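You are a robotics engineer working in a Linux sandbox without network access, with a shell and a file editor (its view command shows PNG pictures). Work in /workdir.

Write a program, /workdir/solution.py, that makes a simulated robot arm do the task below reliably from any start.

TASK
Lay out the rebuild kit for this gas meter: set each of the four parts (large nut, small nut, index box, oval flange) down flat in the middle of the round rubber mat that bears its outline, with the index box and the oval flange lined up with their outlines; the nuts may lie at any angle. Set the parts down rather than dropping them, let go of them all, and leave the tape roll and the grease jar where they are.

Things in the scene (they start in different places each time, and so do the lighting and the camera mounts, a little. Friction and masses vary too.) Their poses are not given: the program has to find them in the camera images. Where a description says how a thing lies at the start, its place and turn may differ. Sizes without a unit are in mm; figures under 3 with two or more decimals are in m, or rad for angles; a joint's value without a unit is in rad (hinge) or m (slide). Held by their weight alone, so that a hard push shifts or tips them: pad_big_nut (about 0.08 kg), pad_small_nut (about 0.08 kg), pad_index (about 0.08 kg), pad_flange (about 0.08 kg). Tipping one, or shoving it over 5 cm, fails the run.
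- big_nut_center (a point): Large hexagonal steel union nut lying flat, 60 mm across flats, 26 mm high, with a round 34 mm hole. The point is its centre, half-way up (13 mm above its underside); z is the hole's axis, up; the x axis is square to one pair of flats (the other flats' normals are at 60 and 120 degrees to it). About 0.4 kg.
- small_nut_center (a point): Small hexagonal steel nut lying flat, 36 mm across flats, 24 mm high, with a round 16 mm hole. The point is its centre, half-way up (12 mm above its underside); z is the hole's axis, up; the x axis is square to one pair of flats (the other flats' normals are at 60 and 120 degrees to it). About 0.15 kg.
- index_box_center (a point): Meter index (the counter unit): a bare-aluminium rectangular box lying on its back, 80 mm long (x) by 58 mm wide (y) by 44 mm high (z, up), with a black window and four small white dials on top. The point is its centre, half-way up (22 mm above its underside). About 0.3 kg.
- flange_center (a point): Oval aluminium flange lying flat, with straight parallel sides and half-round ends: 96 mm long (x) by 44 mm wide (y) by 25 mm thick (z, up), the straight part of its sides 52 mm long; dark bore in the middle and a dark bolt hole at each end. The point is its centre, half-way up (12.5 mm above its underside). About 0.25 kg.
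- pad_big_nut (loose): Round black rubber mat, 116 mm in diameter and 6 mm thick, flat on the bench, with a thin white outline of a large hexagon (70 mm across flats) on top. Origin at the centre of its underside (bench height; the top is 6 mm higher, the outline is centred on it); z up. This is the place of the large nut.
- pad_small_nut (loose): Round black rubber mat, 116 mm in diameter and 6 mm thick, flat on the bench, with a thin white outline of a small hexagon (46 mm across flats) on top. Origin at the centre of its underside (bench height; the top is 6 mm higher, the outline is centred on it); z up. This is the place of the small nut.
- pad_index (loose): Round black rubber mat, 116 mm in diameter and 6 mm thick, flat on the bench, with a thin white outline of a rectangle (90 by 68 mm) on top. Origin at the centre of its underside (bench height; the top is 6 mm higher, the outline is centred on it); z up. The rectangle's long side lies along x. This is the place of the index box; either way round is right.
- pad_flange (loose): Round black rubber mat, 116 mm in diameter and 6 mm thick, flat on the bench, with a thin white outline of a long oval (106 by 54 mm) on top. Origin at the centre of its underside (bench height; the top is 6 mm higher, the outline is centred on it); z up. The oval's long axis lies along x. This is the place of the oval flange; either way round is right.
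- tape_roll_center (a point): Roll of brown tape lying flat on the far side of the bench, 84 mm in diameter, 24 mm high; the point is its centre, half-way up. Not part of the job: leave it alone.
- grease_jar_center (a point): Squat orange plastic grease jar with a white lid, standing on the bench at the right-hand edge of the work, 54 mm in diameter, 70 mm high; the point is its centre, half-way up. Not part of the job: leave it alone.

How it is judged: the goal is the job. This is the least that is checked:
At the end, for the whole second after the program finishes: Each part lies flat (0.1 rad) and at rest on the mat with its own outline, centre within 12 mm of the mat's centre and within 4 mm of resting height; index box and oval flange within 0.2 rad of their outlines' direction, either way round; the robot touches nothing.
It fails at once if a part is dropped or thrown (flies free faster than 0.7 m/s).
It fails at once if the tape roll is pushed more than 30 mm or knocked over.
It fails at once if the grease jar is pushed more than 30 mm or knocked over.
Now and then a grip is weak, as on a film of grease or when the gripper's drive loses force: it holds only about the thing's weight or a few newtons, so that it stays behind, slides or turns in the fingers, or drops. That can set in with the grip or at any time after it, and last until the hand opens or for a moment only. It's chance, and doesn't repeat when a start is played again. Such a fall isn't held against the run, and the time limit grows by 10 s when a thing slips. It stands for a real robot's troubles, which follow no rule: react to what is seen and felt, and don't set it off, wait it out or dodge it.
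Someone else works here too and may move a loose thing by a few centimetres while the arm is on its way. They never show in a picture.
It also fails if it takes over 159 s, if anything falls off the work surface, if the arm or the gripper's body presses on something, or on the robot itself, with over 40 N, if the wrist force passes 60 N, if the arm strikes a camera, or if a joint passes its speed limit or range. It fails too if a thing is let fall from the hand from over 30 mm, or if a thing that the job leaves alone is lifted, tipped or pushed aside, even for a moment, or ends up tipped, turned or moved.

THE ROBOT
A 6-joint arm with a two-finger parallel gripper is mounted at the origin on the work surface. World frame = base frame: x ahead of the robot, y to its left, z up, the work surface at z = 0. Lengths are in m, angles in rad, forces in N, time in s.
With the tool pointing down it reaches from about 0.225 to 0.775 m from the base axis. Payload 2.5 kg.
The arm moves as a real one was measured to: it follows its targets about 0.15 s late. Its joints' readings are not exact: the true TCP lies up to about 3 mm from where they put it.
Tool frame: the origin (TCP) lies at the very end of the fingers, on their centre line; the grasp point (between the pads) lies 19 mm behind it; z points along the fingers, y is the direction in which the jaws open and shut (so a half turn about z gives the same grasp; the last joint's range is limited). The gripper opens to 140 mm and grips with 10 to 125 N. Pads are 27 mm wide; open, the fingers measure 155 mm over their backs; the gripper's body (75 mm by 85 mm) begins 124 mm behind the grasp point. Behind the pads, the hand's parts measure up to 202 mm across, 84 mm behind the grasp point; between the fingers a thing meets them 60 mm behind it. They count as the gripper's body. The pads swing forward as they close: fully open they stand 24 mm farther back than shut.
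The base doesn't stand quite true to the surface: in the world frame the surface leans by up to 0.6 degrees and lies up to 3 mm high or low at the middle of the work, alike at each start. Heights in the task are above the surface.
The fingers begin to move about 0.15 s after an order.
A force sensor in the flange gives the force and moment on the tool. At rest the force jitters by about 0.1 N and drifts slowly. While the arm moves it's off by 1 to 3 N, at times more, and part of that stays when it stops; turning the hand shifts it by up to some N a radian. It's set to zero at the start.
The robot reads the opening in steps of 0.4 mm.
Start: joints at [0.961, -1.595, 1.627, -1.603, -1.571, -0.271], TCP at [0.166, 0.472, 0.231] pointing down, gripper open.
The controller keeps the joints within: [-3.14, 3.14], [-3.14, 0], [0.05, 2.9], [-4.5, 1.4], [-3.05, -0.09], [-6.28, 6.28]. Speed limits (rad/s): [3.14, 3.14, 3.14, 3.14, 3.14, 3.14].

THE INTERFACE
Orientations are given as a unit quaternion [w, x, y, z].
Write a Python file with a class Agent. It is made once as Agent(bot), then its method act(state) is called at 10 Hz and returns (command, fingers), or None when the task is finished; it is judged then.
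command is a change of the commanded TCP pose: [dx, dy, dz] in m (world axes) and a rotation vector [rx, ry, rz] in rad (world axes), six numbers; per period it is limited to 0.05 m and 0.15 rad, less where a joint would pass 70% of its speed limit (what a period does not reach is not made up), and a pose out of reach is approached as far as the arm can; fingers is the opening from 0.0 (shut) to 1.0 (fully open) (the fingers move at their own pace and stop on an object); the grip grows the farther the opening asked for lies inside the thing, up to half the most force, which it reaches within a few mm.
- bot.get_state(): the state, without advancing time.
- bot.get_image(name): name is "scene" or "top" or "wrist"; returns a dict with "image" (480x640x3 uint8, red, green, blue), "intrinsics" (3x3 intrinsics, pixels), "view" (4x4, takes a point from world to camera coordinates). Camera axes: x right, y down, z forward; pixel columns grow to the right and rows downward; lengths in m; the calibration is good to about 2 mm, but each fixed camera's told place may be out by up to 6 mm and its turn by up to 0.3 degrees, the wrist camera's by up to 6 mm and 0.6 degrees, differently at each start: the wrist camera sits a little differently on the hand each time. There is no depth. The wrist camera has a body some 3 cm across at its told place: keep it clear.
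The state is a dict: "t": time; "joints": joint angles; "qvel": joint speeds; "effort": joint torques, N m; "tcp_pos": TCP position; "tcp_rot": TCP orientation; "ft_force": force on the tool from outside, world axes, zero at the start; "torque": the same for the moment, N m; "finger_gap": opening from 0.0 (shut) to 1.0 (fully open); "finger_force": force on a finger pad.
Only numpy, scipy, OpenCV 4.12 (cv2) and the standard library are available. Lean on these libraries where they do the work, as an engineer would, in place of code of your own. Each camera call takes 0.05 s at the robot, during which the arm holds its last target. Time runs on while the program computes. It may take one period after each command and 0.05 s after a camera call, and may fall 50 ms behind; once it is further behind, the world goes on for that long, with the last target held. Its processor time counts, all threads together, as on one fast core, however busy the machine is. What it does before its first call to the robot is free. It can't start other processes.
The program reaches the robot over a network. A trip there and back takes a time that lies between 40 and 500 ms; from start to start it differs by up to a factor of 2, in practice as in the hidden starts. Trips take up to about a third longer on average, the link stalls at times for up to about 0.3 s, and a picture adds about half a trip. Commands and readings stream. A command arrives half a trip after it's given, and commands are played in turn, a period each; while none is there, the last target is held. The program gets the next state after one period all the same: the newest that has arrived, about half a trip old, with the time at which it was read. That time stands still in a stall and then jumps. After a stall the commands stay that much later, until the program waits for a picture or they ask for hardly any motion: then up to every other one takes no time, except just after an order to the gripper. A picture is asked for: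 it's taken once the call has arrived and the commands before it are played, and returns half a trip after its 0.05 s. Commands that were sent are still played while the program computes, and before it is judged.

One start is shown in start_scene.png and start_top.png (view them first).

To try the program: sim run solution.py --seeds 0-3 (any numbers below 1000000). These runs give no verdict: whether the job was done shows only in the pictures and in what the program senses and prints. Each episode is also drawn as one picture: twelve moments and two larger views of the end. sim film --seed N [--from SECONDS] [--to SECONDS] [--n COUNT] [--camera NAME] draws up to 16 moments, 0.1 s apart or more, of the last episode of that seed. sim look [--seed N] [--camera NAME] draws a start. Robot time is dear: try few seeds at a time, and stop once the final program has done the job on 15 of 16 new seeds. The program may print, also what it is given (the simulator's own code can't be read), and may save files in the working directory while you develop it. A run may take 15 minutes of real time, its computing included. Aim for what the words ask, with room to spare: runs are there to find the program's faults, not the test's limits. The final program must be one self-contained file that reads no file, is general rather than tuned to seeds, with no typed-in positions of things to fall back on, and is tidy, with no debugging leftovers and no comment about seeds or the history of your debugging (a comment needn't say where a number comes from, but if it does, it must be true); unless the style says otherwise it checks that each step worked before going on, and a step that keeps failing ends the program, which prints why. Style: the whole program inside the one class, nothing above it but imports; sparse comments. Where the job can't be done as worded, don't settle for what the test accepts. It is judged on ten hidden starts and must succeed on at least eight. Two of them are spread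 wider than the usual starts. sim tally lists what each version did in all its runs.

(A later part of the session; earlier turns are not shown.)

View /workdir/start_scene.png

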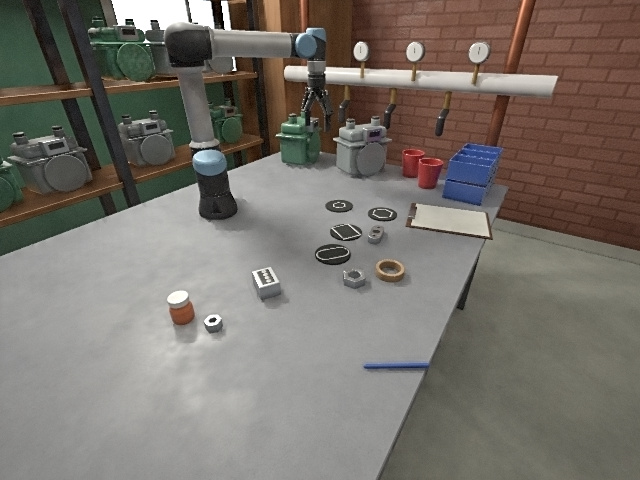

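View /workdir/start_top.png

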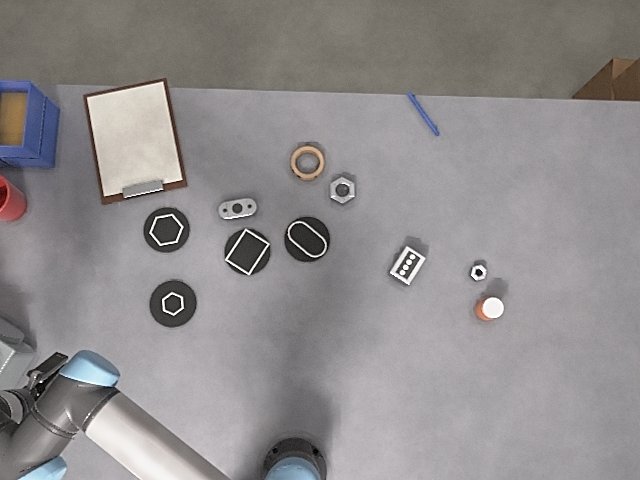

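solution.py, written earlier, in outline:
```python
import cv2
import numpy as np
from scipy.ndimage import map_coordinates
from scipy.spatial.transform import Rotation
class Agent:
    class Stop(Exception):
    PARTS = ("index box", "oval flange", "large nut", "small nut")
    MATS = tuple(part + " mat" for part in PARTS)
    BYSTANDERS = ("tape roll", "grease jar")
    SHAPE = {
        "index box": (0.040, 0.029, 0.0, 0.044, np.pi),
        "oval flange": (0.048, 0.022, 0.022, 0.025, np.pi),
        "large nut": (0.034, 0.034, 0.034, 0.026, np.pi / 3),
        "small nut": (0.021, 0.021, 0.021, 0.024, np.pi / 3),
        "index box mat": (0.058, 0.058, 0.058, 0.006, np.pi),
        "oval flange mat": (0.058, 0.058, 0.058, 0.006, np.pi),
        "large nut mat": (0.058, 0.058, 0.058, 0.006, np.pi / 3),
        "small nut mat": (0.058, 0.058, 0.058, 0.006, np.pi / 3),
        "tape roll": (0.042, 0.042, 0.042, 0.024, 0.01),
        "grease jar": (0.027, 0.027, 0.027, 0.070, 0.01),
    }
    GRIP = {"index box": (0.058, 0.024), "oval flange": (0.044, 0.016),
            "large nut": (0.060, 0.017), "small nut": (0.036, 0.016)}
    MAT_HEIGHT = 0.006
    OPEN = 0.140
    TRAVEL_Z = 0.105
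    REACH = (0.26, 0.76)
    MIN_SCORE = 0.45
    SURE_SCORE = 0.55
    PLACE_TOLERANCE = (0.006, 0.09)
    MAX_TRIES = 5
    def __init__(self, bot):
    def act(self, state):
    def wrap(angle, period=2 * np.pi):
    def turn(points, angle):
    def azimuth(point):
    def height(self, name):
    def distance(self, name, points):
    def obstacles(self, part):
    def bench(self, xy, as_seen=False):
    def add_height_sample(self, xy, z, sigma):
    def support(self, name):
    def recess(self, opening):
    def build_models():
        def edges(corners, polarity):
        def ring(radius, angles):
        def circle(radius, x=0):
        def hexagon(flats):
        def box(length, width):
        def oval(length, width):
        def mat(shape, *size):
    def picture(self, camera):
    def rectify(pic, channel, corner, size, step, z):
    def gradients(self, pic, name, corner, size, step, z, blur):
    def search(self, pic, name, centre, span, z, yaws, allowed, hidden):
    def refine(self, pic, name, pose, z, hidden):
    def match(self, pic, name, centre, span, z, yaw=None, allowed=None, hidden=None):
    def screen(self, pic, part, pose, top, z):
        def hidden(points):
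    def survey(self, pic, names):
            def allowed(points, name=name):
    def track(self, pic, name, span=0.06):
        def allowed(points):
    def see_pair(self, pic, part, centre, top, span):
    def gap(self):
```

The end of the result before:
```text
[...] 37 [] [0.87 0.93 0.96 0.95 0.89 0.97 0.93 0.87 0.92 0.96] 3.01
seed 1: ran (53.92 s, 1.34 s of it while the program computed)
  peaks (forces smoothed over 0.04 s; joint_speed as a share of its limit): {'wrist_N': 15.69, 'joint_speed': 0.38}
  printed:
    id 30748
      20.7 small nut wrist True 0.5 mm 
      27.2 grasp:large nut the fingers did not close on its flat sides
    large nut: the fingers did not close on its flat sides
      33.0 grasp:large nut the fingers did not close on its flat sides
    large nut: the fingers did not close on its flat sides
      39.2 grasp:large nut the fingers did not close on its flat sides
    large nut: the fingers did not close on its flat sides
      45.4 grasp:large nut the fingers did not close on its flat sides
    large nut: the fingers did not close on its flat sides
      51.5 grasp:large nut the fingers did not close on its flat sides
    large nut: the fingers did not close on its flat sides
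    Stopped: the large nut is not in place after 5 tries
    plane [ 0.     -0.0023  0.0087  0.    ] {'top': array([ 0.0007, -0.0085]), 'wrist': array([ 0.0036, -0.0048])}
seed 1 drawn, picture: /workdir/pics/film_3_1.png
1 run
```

```bash
cd /workdir; cat > show.py <<'E'
import pickle,sys,cv2,numpy as np
from solution import Agent
np.set_printoptions(precision=4,suppress=True,linewidth=160)
L,P,M,ev=pickle.load(open(f'd/r{sys.argv[1]}.pk','rb'))
t0,t1=float(sys.argv[2]),float(sys.argv[3]); mode=sys.argv[4]
if 'l' in mode:
  for st,p,y,o,g in L:
    if t0<=st['t']<=t1: print('%.2f'%st['t'],g[:12],'z %.1f %.1f'%(p[2]*1e3,st['tcp_pos'][2]*1e3),st['ft_force'].round(1),'gap %.1f %.1f ff %.1f'%(o*1e3,st['finger_gap']*140,st['finger_force']))
mod=Agent.build_models(); ims={}
for i,t,g,n,z,(sc,p,zz),pr in M:
    if t0<=t<=t1:
        if 'm' in mode: print(i,'%.1f'%t,g[:12],'|',n,'%.2f'%sc,p,'z %.1f dz %.1f'%(z*1e3,(zz-z)*1e3))
        if P:
            im=ims.setdefault(i,P[i][1]['image'][...,::-1].copy())
            q=Agent.turn(mod[n][::2,:2],p[2])+p[:2]; u=np.c_[q,np.full(len(q),z),np.ones(len(q))]@pr.T
            for x,y in u[:,:2]/u[:,2:]: cv2.circle(im,(int(x+.5),int(y+.5)),0,(0,255,0) if 'mat' in n else (0,0,255),-1)
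            cv2.putText(im,'%.1f %s'%(t,g[:16]),(110,70),0,.5,(0,255,255))
I=[v[50:410,100:500] if P[k][0]=='wrist' else cv2.resize(v,(400,360)) for k,v in ims.items()][:16]
if I:
    I+=[I[0]*0]*(-len(I)%4); cv2.imwrite('m.png',np.vstack([np.hstack(I[k:k+4]) for k in range(0,len(I),4)]))
E
python3 show.py 30748 10 28 lm;  python3 show.py 30748 0 28 m | head -20
```

View /workdir/m.png

```text
10.04 approach:sma z 36.4 38.8 [-7.6  1.2  0.4] gap 72.0 72.0 ff 0.0
10.14 grasp:small  z 34.8 37.0 [-7.8  1.2  0.7] gap 62.0 72.0 ff 0.0
10.40 grasp:small  z 31.7 36.4 [-7.7  1.8  0.3] gap 62.0 72.0 ff 0.0
10.50 grasp:small  z 30.2 36.1 [-7.7  1.8  0.7] gap 62.0 72.0 ff 0.0
10.60 grasp:small  z 30.2 34.8 [-7.2  1.8 -0.1] gap 62.0 62.2 ff 0.0
10.69 grasp:small  z 30.2 32.6 [-8.4  1.3 -0.2] gap 62.0 61.9 ff 0.0
10.80 grasp:small  z 30.2 30.8 [-8.3  1.6  0.3] gap 62.0 61.9 ff 0.0
10.90 grasp:small  z 26.2 30.3 [-7.6  1.8  0.6] gap 62.0 61.9 ff 0.0
11.00 grasp:small  z 22.2 30.2 [-7.8  1.5  0.1] gap 62.0 61.9 ff 0.0
11.10 grasp:small  z 21.3 29.5 [-8.2  1.9  0.5] gap 62.0 61.9 ff 0.0
11.20 grasp:small  z 18.5 26.6 [-8.6  1.5  0.8] gap 62.0 61.9 ff 0.0
11.30 grasp:small  z 15.3 23.5 [-8.6  1.6 -0.4] gap 62.0 61.9 ff 0.0
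11.40 grasp:small  z 13.2 21.4 [-7.9  1.6  0.4] gap 62.0 61.9 ff 0.0
11.50 grasp:small  z 10.7 18.9 [-8.1  1.4  0.3] gap 62.0 61.9 ff 0.0
11.60 grasp:small  z 7.9 16.1 [-8.8  2.1 -0.1] gap 62.0 61.9 ff 0.0
11.70 grasp:small  z 7.2 13.7 [-8.9  1.3 -0.4] gap 62.0 61.9 ff 0.0
11.80 grasp:small  z 7.2 11.2 [-8.8  1.6 -0.1] gap 62.0 61.9 ff 0.0
11.90 grasp:small  z 7.2 8.8 [-8.4  1.7  0.4] gap 62.0 61.9 ff 0.0
11.98 grasp:small  z 7.2 7.8 [-7.9  1.  -0. ] gap 24.0 61.9 ff 0.0
12.10 grasp:small  z 7.2 7.3 [-8.1  1.4  0.1] gap 24.0 61.9 ff 0.0
12.20 grasp:small  z 7.2 7.3 [-8.1  1.5 -0. ] gap 24.0 61.9 ff 0.0
12.30 grasp:small  z 7.2 7.2 [-8.2  1.6  0.4] gap 24.0 47.8 ff 0.0
12.40 grasp:small  z 7.2 7.7 [-8.7  1.   5.6] gap 24.0 37.0 ff 62.0
12.49 grasp:small  z 7.2 7.7 [-8.7  1.4  5.4] gap 24.0 37.0 ff 62.0
12.60 grasp:small  z 7.2 7.8 [-8.8  1.2  5.4] gap 24.0 37.0 ff 62.0
12.69 grasp:small  z 7.2 7.8 [-8.9  1.6  5.6] gap 24.0 37.0 ff 62.0
12.80 carry:small  z 9.0 7.8 [-8.6  1.5  5.4] gap 24.0 37.0 ff 62.0
12.89 carry:small  z 14.2 7.8 [-8.7  1.2  5. ] gap 24.0 37.0 ff 62.0
13.00 carry:small  z 21.2 7.9 [-8.2  0.6 -0.2] gap 24.0 37.0 ff 61.6
13.10 carry:small  z 28.2 9.3 [-8.8  1.9 -1.8] gap 24.0 37.0 ff 61.5
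13.20 carry:small  z 33.5 13.6 [-9.1  1.8 -1.1] gap 24.0 37.0 ff 61.5
13.30 carry:small  z 35.2 19.9 [-8.1  2.7 -1.3] gap 24.0 37.0 ff 61.5
13.40 carry:small  z 35.2 26.4 [-8.4  1.  -1.3] gap 24.0 37.0 ff 61.5
13.49 carry:small  z 35.2 31.2 [-8.9  1.9 -1. ] gap 24.0 37.0 ff 61.5
13.59 carry:small  z 35.3 34.0 [-8.2  1.2 -1.7] gap 24.0 37.0 ff 61.5
13.70 carry:small  z 35.3 34.9 [-8.4  2.2 -2.5] gap 24.0 37.0 ff 61.5
13.80 carry:small  z 35.3 35.0 [-7.3  1.7 -2. ] gap 24.0 37.0 ff 61.5
13.89 carry:small  z 35.3 35.1 [-8.5  1.6 -2. ] gap 24.0 37.0 ff 61.5
14.00 carry:small  z 35.3 35.1 [-8.   2.  -1.4] gap 24.0 37.0 ff 61.5
14.10 carry:small  z 35.4 35.2 [-8.5  2.2 -1.2] gap 24.0 37.0 ff 61.5
14.20 carry:small  z 35.4 35.2 [-7.6  2.1  0.2] gap 24.0 37.0 ff 61.5
14.30 carry:small  z 35.4 35.3 [-7.9  1.5 -1.8] gap 24.0 37.0 ff 61.5
14.40 carry:small  z 35.4 35.3 [-8.3  2.6 -0.4] gap 24.0 37.0 ff 61.5
14.50 carry:small  z 35.4 35.3 [-9.   3.6 -3.3] gap 24.0 37.0 ff 61.5
14.60 carry:small  z 35.5 35.3 [-7.3  2.4 -2.4] gap 24.0 37.0 ff 61.5
14.68 carry:small  z 35.5 35.3 [-8.   1.4 -1.4] gap 24.0 37.0 ff 61.5
14.79 carry:small  z 35.5 35.3 [-7.3  0.4 -1.2] gap 24.0 37.0 ff 61.5
14.90 carry:small  z 35.5 35.4 [-8.5  1.1 -1.4] gap 24.0 37.0 ff 61.5
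15.00 carry:small  z 35.5 35.4 [-7.7  0.  -1.2] gap 24.0 37.0 ff 61.5
15.10 set_down:sma z 33.4 35.3 [-8.5  0.1 -1. ] gap 24.0 37.0 ff 61.5
15.37 set_down:sma z 31.3 35.3 [-8.3  1.1 -1.3] gap 24.0 37.0 ff 61.5
15.46 set_down:sma z 31.3 34.9 [-8.2  1.  -1.1] gap 24.0 37.0 ff 61.5
15.53 set_down:sma z 31.3 33.9 [-8.4  1.7 -1.7] gap 24.0 37.0 ff 61.5
15.67 set_down:sma z 31.3 31.8 [-8.8  1.3 -1.9] gap 24.0 37.0 ff 61.5
15.76 set_down:sma z 29.8 31.3 [-8.8  1.9 -1.8] gap 24.0 37.0 ff 61.5
15.87 set_down:sma z 28.3 31.2 [-9.   1.4 -1.7] gap 24.0 37.0 ff 61.5
15.97 set_down:sma z 27.8 30.9 [-9.2  1.7 -1.2] gap 24.0 37.0 ff 61.5
16.07 set_down:sma z 26.8 29.8 [-9.3  1.2 -1.3] gap 24.0 37.0 ff 61.5
16.17 set_down:sma z 25.6 28.6 [-8.5  1.6 -1. ] gap 24.0 37.0 ff 61.5
16.27 set_down:sma z 24.7 27.8 [-8.9  2.  -1.1] gap 24.0 37.0 ff 61.5
16.37 set_down:sma z 23.8 26.8 [-8.7  1.1 -1.1] gap 24.0 37.0 ff 61.5
16.46 set_down:sma z 22.8 25.8 [-8.5  1.3 -1.3] gap 24.0 37.0 ff 61.5
16.57 set_down:sma z 21.7 24.8 [-8.9  1.5 -1.3] gap 24.0 37.0 ff 61.5
16.65 set_down:sma z 20.9 24.0 [-8.5  1.9 -0.8] gap 24.0 37.0 ff 61.5
16.77 set_down:sma z 19.8 22.8 [-8.7  1.3 -0.9] gap 24.0 37.0 ff 61.5
16.87 set_down:sma z 18.8 21.9 [-8.1  1.7 -1.3] gap 24.0 37.0 ff 61.5
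16.97 set_down:sma z 18.3 20.9 [-8.7  1.1 -0.7] gap 24.0 37.0 ff 61.5
17.07 set_down:sma z 18.3 19.9 [-8.8  1.4 -1.3] gap 24.0 37.0 ff 61.5
17.17 set_down:sma z 18.3 19.0 [-8.6  1.8 -0.8] gap 24.0 37.0 ff 61.5
17.27 set_down:sma z 18.3 18.4 [-8.4  1.8 -1.2] gap 24.0 37.0 ff 61.5
17.36 set_down:sma z 17.8 18.2 [-8.1  1.8 -1. ] gap 24.0 37.0 ff 61.5
17.45 set_down:sma z 17.3 18.2 [-8.4  2.1 -0.9] gap 24.0 37.0 ff 61.5
17.52 set_down:sma z 17.2 18.1 [-8.1  1.7 -1.1] gap 24.0 37.0 ff 61.5
17.67 set_down:sma z 16.8 17.7 [-8.6  2.  -1.2] gap 24.0 37.0 ff 61.5
17.77 set_down:sma z 16.4 17.3 [-8.7  2.1 -1.2] gap 24.0 37.0 ff 61.5
17.87 set_down:sma z 16.1 17.1 [-7.9  2.4 -0.8] gap 24.0 37.0 ff 61.5
17.96 set_down:sma z 15.8 16.7 [-8.5  2.4 -1.6] gap 24.0 37.0 ff 61.5
18.07 set_down:sma z 15.4 16.4 [-8.5  2.4 -0.9] gap 24.0 37.0 ff 61.5
18.17 set_down:sma z 15.1 16.1 [-8.5  1.6 -0.8] gap 24.0 37.0 ff 61.5
18.26 set_down:sma z 14.8 15.8 [-7.9  1.4 -0.9] gap 24.0 37.0 ff 61.5
18.36 set_down:sma z 14.5 15.4 [-8.5  1.5 -0.8] gap 24.0 37.0 ff 61.5
18.47 set_down:sma z 14.1 15.1 [-8.7  1.1 -0.4] gap 24.0 37.0 ff 61.5
18.57 set_down:sma z 13.8 14.8 [-8.9  1.3 -0.6] gap 24.0 37.0 ff 61.5
18.67 set_down:sma z 13.5 14.4 [-8.2  1.1 -1.1] gap 24.0 37.0 ff 61.5
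18.77 set_down:sma z 13.2 14.1 [-8.   1.7 -1. ] gap 24.0 37.0 ff 61.5
18.87 set_down:sma z 12.8 13.8 [-8.   0.9 -0.9] gap 24.0 37.0 ff 61.5
18.97 set_down:sma z 12.5 13.4 [-8.   0.7 -1.1] gap 24.0 37.0 ff 61.5
19.07 set_down:sma z 12.2 13.1 [-8.2  0.5 -1.1] gap 24.0 37.0 ff 61.5
19.17 set_down:sma z 11.8 12.8 [-8.4  0.4 -0.9] gap 24.0 37.0 ff 61.5
19.26 set_down:sma z 12.6 12.6 [-10.3   0.7   4.2] gap 24.0 37.0 ff 62.0
19.36 set_down:sma z 12.6 12.5 [-13.    1.7   9.6] gap 54.0 37.0 ff 62.4
19.46 set_down:sma z 12.6 12.5 [-12.5   1.4   9.2] gap 54.0 37.0 ff 62.4
19.57 set_down:sma z 12.6 12.6 [-9.7  0.8  2.7] gap 54.0 37.0 ff 61.8
19.67 set_down:sma z 12.6 12.6 [-8.3  0.8  0.4] gap 54.0 51.0 ff 0.0
19.77 set_down:sma z 12.6 12.6 [-8.4  0.6 -0.1] gap 54.0 54.1 ff 0.0
19.87 set_down:sma z 12.6 12.6 [-8.2  0.8  0.2] gap 54.0 54.1 ff 0.0
19.97 inspect:smal z 21.0 12.6 [-8.2  1.   0.3] gap 54.0 54.1 ff 0.0
20.07 inspect:smal z 37.6 12.6 [-8.6  0.6  0.5] gap 54.0 54.1 ff 0.0
20.17 inspect:smal z 54.3 14.1 [-8.4  1.5 -0.6] gap 54.0 54.1 ff 0.0
20.27 inspect:smal z 62.6 21.4 [-7.   2.2 -1.8] gap 54.0 54.1 ff 0.0
20.37 inspect:smal z 62.6 35.1 [-7.8  1.2 -0.1] gap 74.0 54.1 ff 0.0
20.46 inspect:smal z 62.6 48.5 [-7.2  1.2 -0.7] gap 74.0 54.1 ff 0.0
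20.57 inspect:smal z 62.6 58.7 [-8.   0.8  0.7] gap 74.0 54.1 ff 0.0
20.67 approach:lar z 69.7 61.7 [-8.2  0.8  0.3] gap 74.0 68.1 ff 0.0
20.93 approach:lar z 83.8 62.6 [-8.5  0.7  0.1] gap 74.0 73.9 ff 0.0
21.03 approach:lar z 97.9 63.9 [-8.7  1.2 -1. ] gap 74.0 73.9 ff 0.0
21.12 approach:lar z 105.0 69.3 [-8.4  1.8 -1.1] gap 74.0 73.9 ff 0.0
21.23 approach:lar z 105.0 81.6 [-9.5  1.9 -0.9] gap 140.0 73.9 ff 0.0
21.32 approach:lar z 105.0 93.0 [-8.3  1.1  0.1] gap 140.0 73.9 ff 0.0
21.43 approach:lar z 105.0 101.7 [-8.1  1.8  0.8] gap 140.0 73.9 ff 0.0
21.53 approach:lar z 105.0 104.2 [-8.3  3.4  1. ] gap 140.0 87.9 ff 0.0
21.63 approach:lar z 105.0 104.8 [-7.3  2.9  0.2] gap 140.0 113.2 ff 0.0
21.73 approach:lar z 105.0 105.0 [-7.7  1.1  3.1] gap 140.0 136.2 ff 0.0
21.82 approach:lar z 105.0 105.0 [-8.2  3.2  1.4] gap 140.0 140.0 ff 0.0
21.93 approach:lar z 105.0 105.0 [-7.8  2.9 -0.7] gap 140.0 140.0 ff 0.0
22.03 approach:lar z 105.0 105.0 [-9.5  2.7 -0.9] gap 140.0 140.0 ff 0.0
22.13 approach:lar z 105.0 105.0 [-9.4  2.8 -1. ] gap 140.0 140.0 ff 0.0
22.23 approach:lar z 105.0 105.0 [-8.4  2.8  0.2] gap 140.0 140.0 ff 0.0
22.32 approach:lar z 104.1 105.0 [-9.1  3.7 -0.3] gap 96.0 140.0 ff 0.0
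22.59 approach:lar z 100.3 105.0 [-9.3  3.9  0.7] gap 96.0 140.0 ff 0.0
22.70 approach:lar z 92.9 104.8 [-9.3  3.5  0.4] gap 96.0 140.0 ff 0.0
22.80 approach:lar z 82.6 103.5 [-9.3  4.   0.4] gap 96.0 121.8 ff 0.0
22.90 approach:lar z 71.4 99.7 [-8.5  3.7  0.9] gap 96.0 97.6 ff 0.0
23.00 approach:lar z 60.2 92.8 [-9.9  3.9  1.5] gap 96.0 96.1 ff 0.0
23.10 approach:lar z 50.0 83.3 [-9.8  3.7 -0.7] gap 96.0 96.1 ff 0.0
23.20 approach:lar z 42.5 72.6 [-7.7  4.   0.3] gap 96.0 96.1 ff 0.0
23.30 approach:lar z 38.8 61.8 [-9.2  3.8  1.1] gap 96.0 96.1 ff 0.0
23.40 approach:lar z 37.9 51.9 [-9.4  2.9 -0.2] gap 96.0 96.1 ff 0.0
23.49 approach:lar z 37.9 45.0 [-9.3  2.6 -0.5] gap 96.0 96.1 ff 0.0
23.60 approach:lar z 37.9 40.3 [-9.2  3.4  0.1] gap 96.0 96.1 ff 0.0
23.70 grasp:large  z 36.3 38.5 [-8.7  3.7 -0.3] gap 86.0 96.1 ff 0.0
23.96 grasp:large  z 33.1 37.9 [-8.6  3.2 -0.2] gap 86.0 96.1 ff 0.0
24.06 grasp:large  z 31.5 37.4 [-9.1  3.2 -0.4] gap 86.0 96.1 ff 0.0
24.16 grasp:large  z 31.5 35.9 [-9.9  3.4  1.2] gap 86.0 86.0 ff 0.0
24.26 grasp:large  z 31.5 33.6 [-9.4  3.5  1. ] gap 86.0 86.0 ff 0.0
24.36 grasp:large  z 31.5 32.1 [-9.5  3.3 -0.1] gap 86.0 86.0 ff 0.0
24.46 grasp:large  z 27.5 31.6 [-9.8  3.7  0.1] gap 86.0 86.0 ff 0.0
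24.55 grasp:large  z 23.5 31.5 [-9.2  3.9 -0.2] gap 86.0 86.0 ff 0.0
24.66 grasp:large  z 22.4 30.6 [-9.4  4.  -0. ] gap 86.0 86.0 ff 0.0
24.76 grasp:large  z 19.6 27.8 [-8.7  4.2 -0. ] gap 86.0 86.0 ff 0.0
24.84 grasp:large  z 17.0 25.1 [-9.5  3.1  0.2] gap 86.0 86.0 ff 0.0
24.96 grasp:large  z 14.4 22.6 [-8.4  3.8 -0.3] gap 86.0 86.0 ff 0.0
25.06 grasp:large  z 12.0 20.1 [-9.3  3.6 -0.2] gap 86.0 86.0 ff 0.0
25.15 grasp:large  z 9.6 17.8 [-8.7  3.7  0.7] gap 86.0 86.0 ff 0.0
25.25 grasp:large  z 7.1 15.2 [-9.2  4.   0.6] gap 86.0 86.0 ff 0.0
25.36 grasp:large  z 5.3 12.5 [-9.1  4.1 -0.5] gap 86.0 86.0 ff 0.0
25.46 grasp:large  z 5.3 10.1 [-9.2  3.2  0.1] gap 86.0 86.0 ff 0.0
25.56 grasp:large  z 5.3 7.7 [-9.   3.3 -0.5] gap 86.0 86.0 ff 0.0
25.66 grasp:large  z 5.3 6.1 [-9.2  3.3 -0.1] gap 86.0 86.0 ff 0.0
25.76 grasp:large  z 5.3 5.5 [-8.6  3.5  0.2] gap 48.0 86.0 ff 0.0
25.86 grasp:large  z 5.3 5.4 [-8.8  3.8  0. ] gap 48.0 86.0 ff 0.0
25.96 grasp:large  z 5.3 5.3 [-8.8  3.9 -0. ] gap 48.0 86.0 ff 0.0
26.06 grasp:large  z 5.3 5.3 [-8.2  3.7 -0.1] gap 48.0 72.0 ff 0.0
26.16 grasp:large  z 5.3 6.1 [-9.9  4.3 10.1] gap 48.0 64.6 ff 62.5
26.26 grasp:large  z 5.3 6.1 [-9.8  4.8 10. ] gap 48.0 64.6 ff 62.5
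26.35 grasp:large  z 5.3 6.1 [-9.8  4.4 10.3] gap 48.0 64.6 ff 62.5
26.46 grasp:large  z 5.3 6.1 [-9.8  4.3 10.2] gap 48.0 64.6 ff 62.5
26.56 grasp:large  z 5.3 6.1 [-10.    4.4   9.9] gap 80.0 64.6 ff 62.5
26.66 grasp:large  z 5.3 6.1 [-9.7  4.4 10. ] gap 80.0 64.6 ff 62.5
26.75 grasp:large  z 5.3 6.1 [-10.    4.4   9.9] gap 80.0 64.6 ff 62.5
26.80 grasp:large  z 5.3 6.1 [-8.   2.6 -0.8] gap 80.0 65.7 ff 45.2
26.95 grasp:large  z 5.3 5.3 [-9.1  3.7 -0.2] gap 80.0 80.1 ff 0.0
27.05 grasp:large  z 5.3 5.3 [-9.3  3.7  0.1] gap 80.0 80.1 ff 0.0
27.16 approach:lar z 8.1 5.3 [-9.   3.7 -0.6] gap 80.0 80.1 ff 0.0
27.26 approach:lar z 18.1 5.3 [-9.4  3.3 -0.5] gap 80.0 80.1 ff 0.0
27.36 approach:lar z 35.2 5.4 [-9.3  3.5 -0.5] gap 80.0 80.1 ff 0.0
27.45 approach:lar z 55.2 6.8 [-9.   3.7 -2. ] gap 80.0 80.1 ff 0.0
27.56 approach:lar z 75.1 13.4 [-8.5  3.3 -1.4] gap 80.0 80.1 ff 0.0
27.65 approach:lar z 92.3 24.8 [-9.1  2.9 -1.4] gap 80.0 80.1 ff 0.0
27.75 approach:lar z 102.2 41.9 [-10.1   4.2  -0.5] gap 80.0 80.1 ff 0.0
27.86 approach:lar z 105.0 62.6 [-8.9  4.1 -0. ] gap 80.0 80.1 ff 0.0
27.96 approach:lar z 105.0 80.8 [-9.   3.6  2. ] gap 140.0 80.1 ff 0.0
5 10.1 approach:sma | small nut 0.90 [ 0.5479 -0.0142  0.6724] z 25.2 dz -1.7
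6 15.1 set_down:sma | small nut 0.89 [ 0.5463 -0.0138  0.7159] z 53.1 dz -0.2
6 15.1 set_down:sma | small nut mat 0.61 [ 0.5478 -0.0142  0.7167] z 7.1 dz -0.5
7 20.7 inspect:smal | small nut 0.88 [ 0.5474 -0.0145  0.7131] z 30.8 dz 3.1
7 20.7 inspect:smal | small nut mat 0.63 [ 0.5475 -0.014   0.721 ] z 6.8 dz -0.1
8 22.3 approach:lar | large nut 0.95 [ 0.4866 -0.1681  0.3589] z 26.8 dz -2.7
9 23.7 approach:lar | large nut 0.95 [ 0.4868 -0.1683  0.3584] z 26.3 dz -3.2
0 0.0  | index box mat 0.85 [ 0.628  -0.1413  2.4718] z 6.0 dz -6.2
0 0.0  | oval flange mat 0.93 [ 0.4546 -0.4197  1.9873] z 6.0 dz -8.1
0 0.0  | large nut mat 0.96 [0.4164 0.1501 0.2654] z 6.0 dz -4.6
0 0.0  | small nut mat 0.95 [ 0.5464 -0.0139  0.7173] z 6.0 dz -9.3
0 0.0  | index box 0.88 [0.4822 0.2908 0.9158] z 44.0 dz 2.1
0 0.0  | oval flange 0.97 [0.3734 0.3336 2.8092] z 25.0 dz 8.8
0 0.0  | large nut 0.93 [ 0.4857 -0.1679  0.3644] z 26.0 dz -19.5
0 0.0  | small nut 0.87 [0.6063 0.1843 0.6584] z 24.0 dz -21.8
0 0.0  | tape roll 0.92 [ 0.7642  0.0241 -0.    ] z 24.0 dz 14.8
0 0.0  | grease jar 0.97 [ 0.3223 -0.3248 -0.    ] z 70.0 dz -127.4
1 3.6 calibrate: | large nut mat 0.97 [0.4121 0.1378 0.2701] z 6.0 dz 1.7
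1 3.6 calibrate: | large nut mat 0.97 [0.4122 0.1382 0.2701] z 7.7 dz 0.1
2 5.4 calibrate: | large nut mat 0.95 [0.4122 0.145  0.2695] z 7.7 dz -0.2
2 5.4 calibrate: | large nut mat 0.95 [0.4121 0.145  0.2696] z 7.6 dz -0.1
3 7.3 calibrate: | large nut mat 0.95 [0.4185 0.1475 0.2676] z 7.6 dz -0.1
3 7.3 calibrate: | large nut mat 0.93 [0.4171 0.1417 0.2676] z 7.6 dz -0.1
4 8.8 approach:sma | small nut 0.90 [0.6078 0.1842 0.6739] z 25.5 dz -1.8
5 10.1 approach:sma | small nut 0.90 [ 0.5479 -0.0142  0.6724] z 25.2 dz -1.7
6 15.1 set_down:sma | small nut 0.89 [ 0.5463 -0.0138  0.7159] z 53.1 dz -0.2
6 15.1 set_down:sma | small nut mat 0.61 [ 0.5478 -0.0142  0.7167] z 7.1 dz -0.5
```

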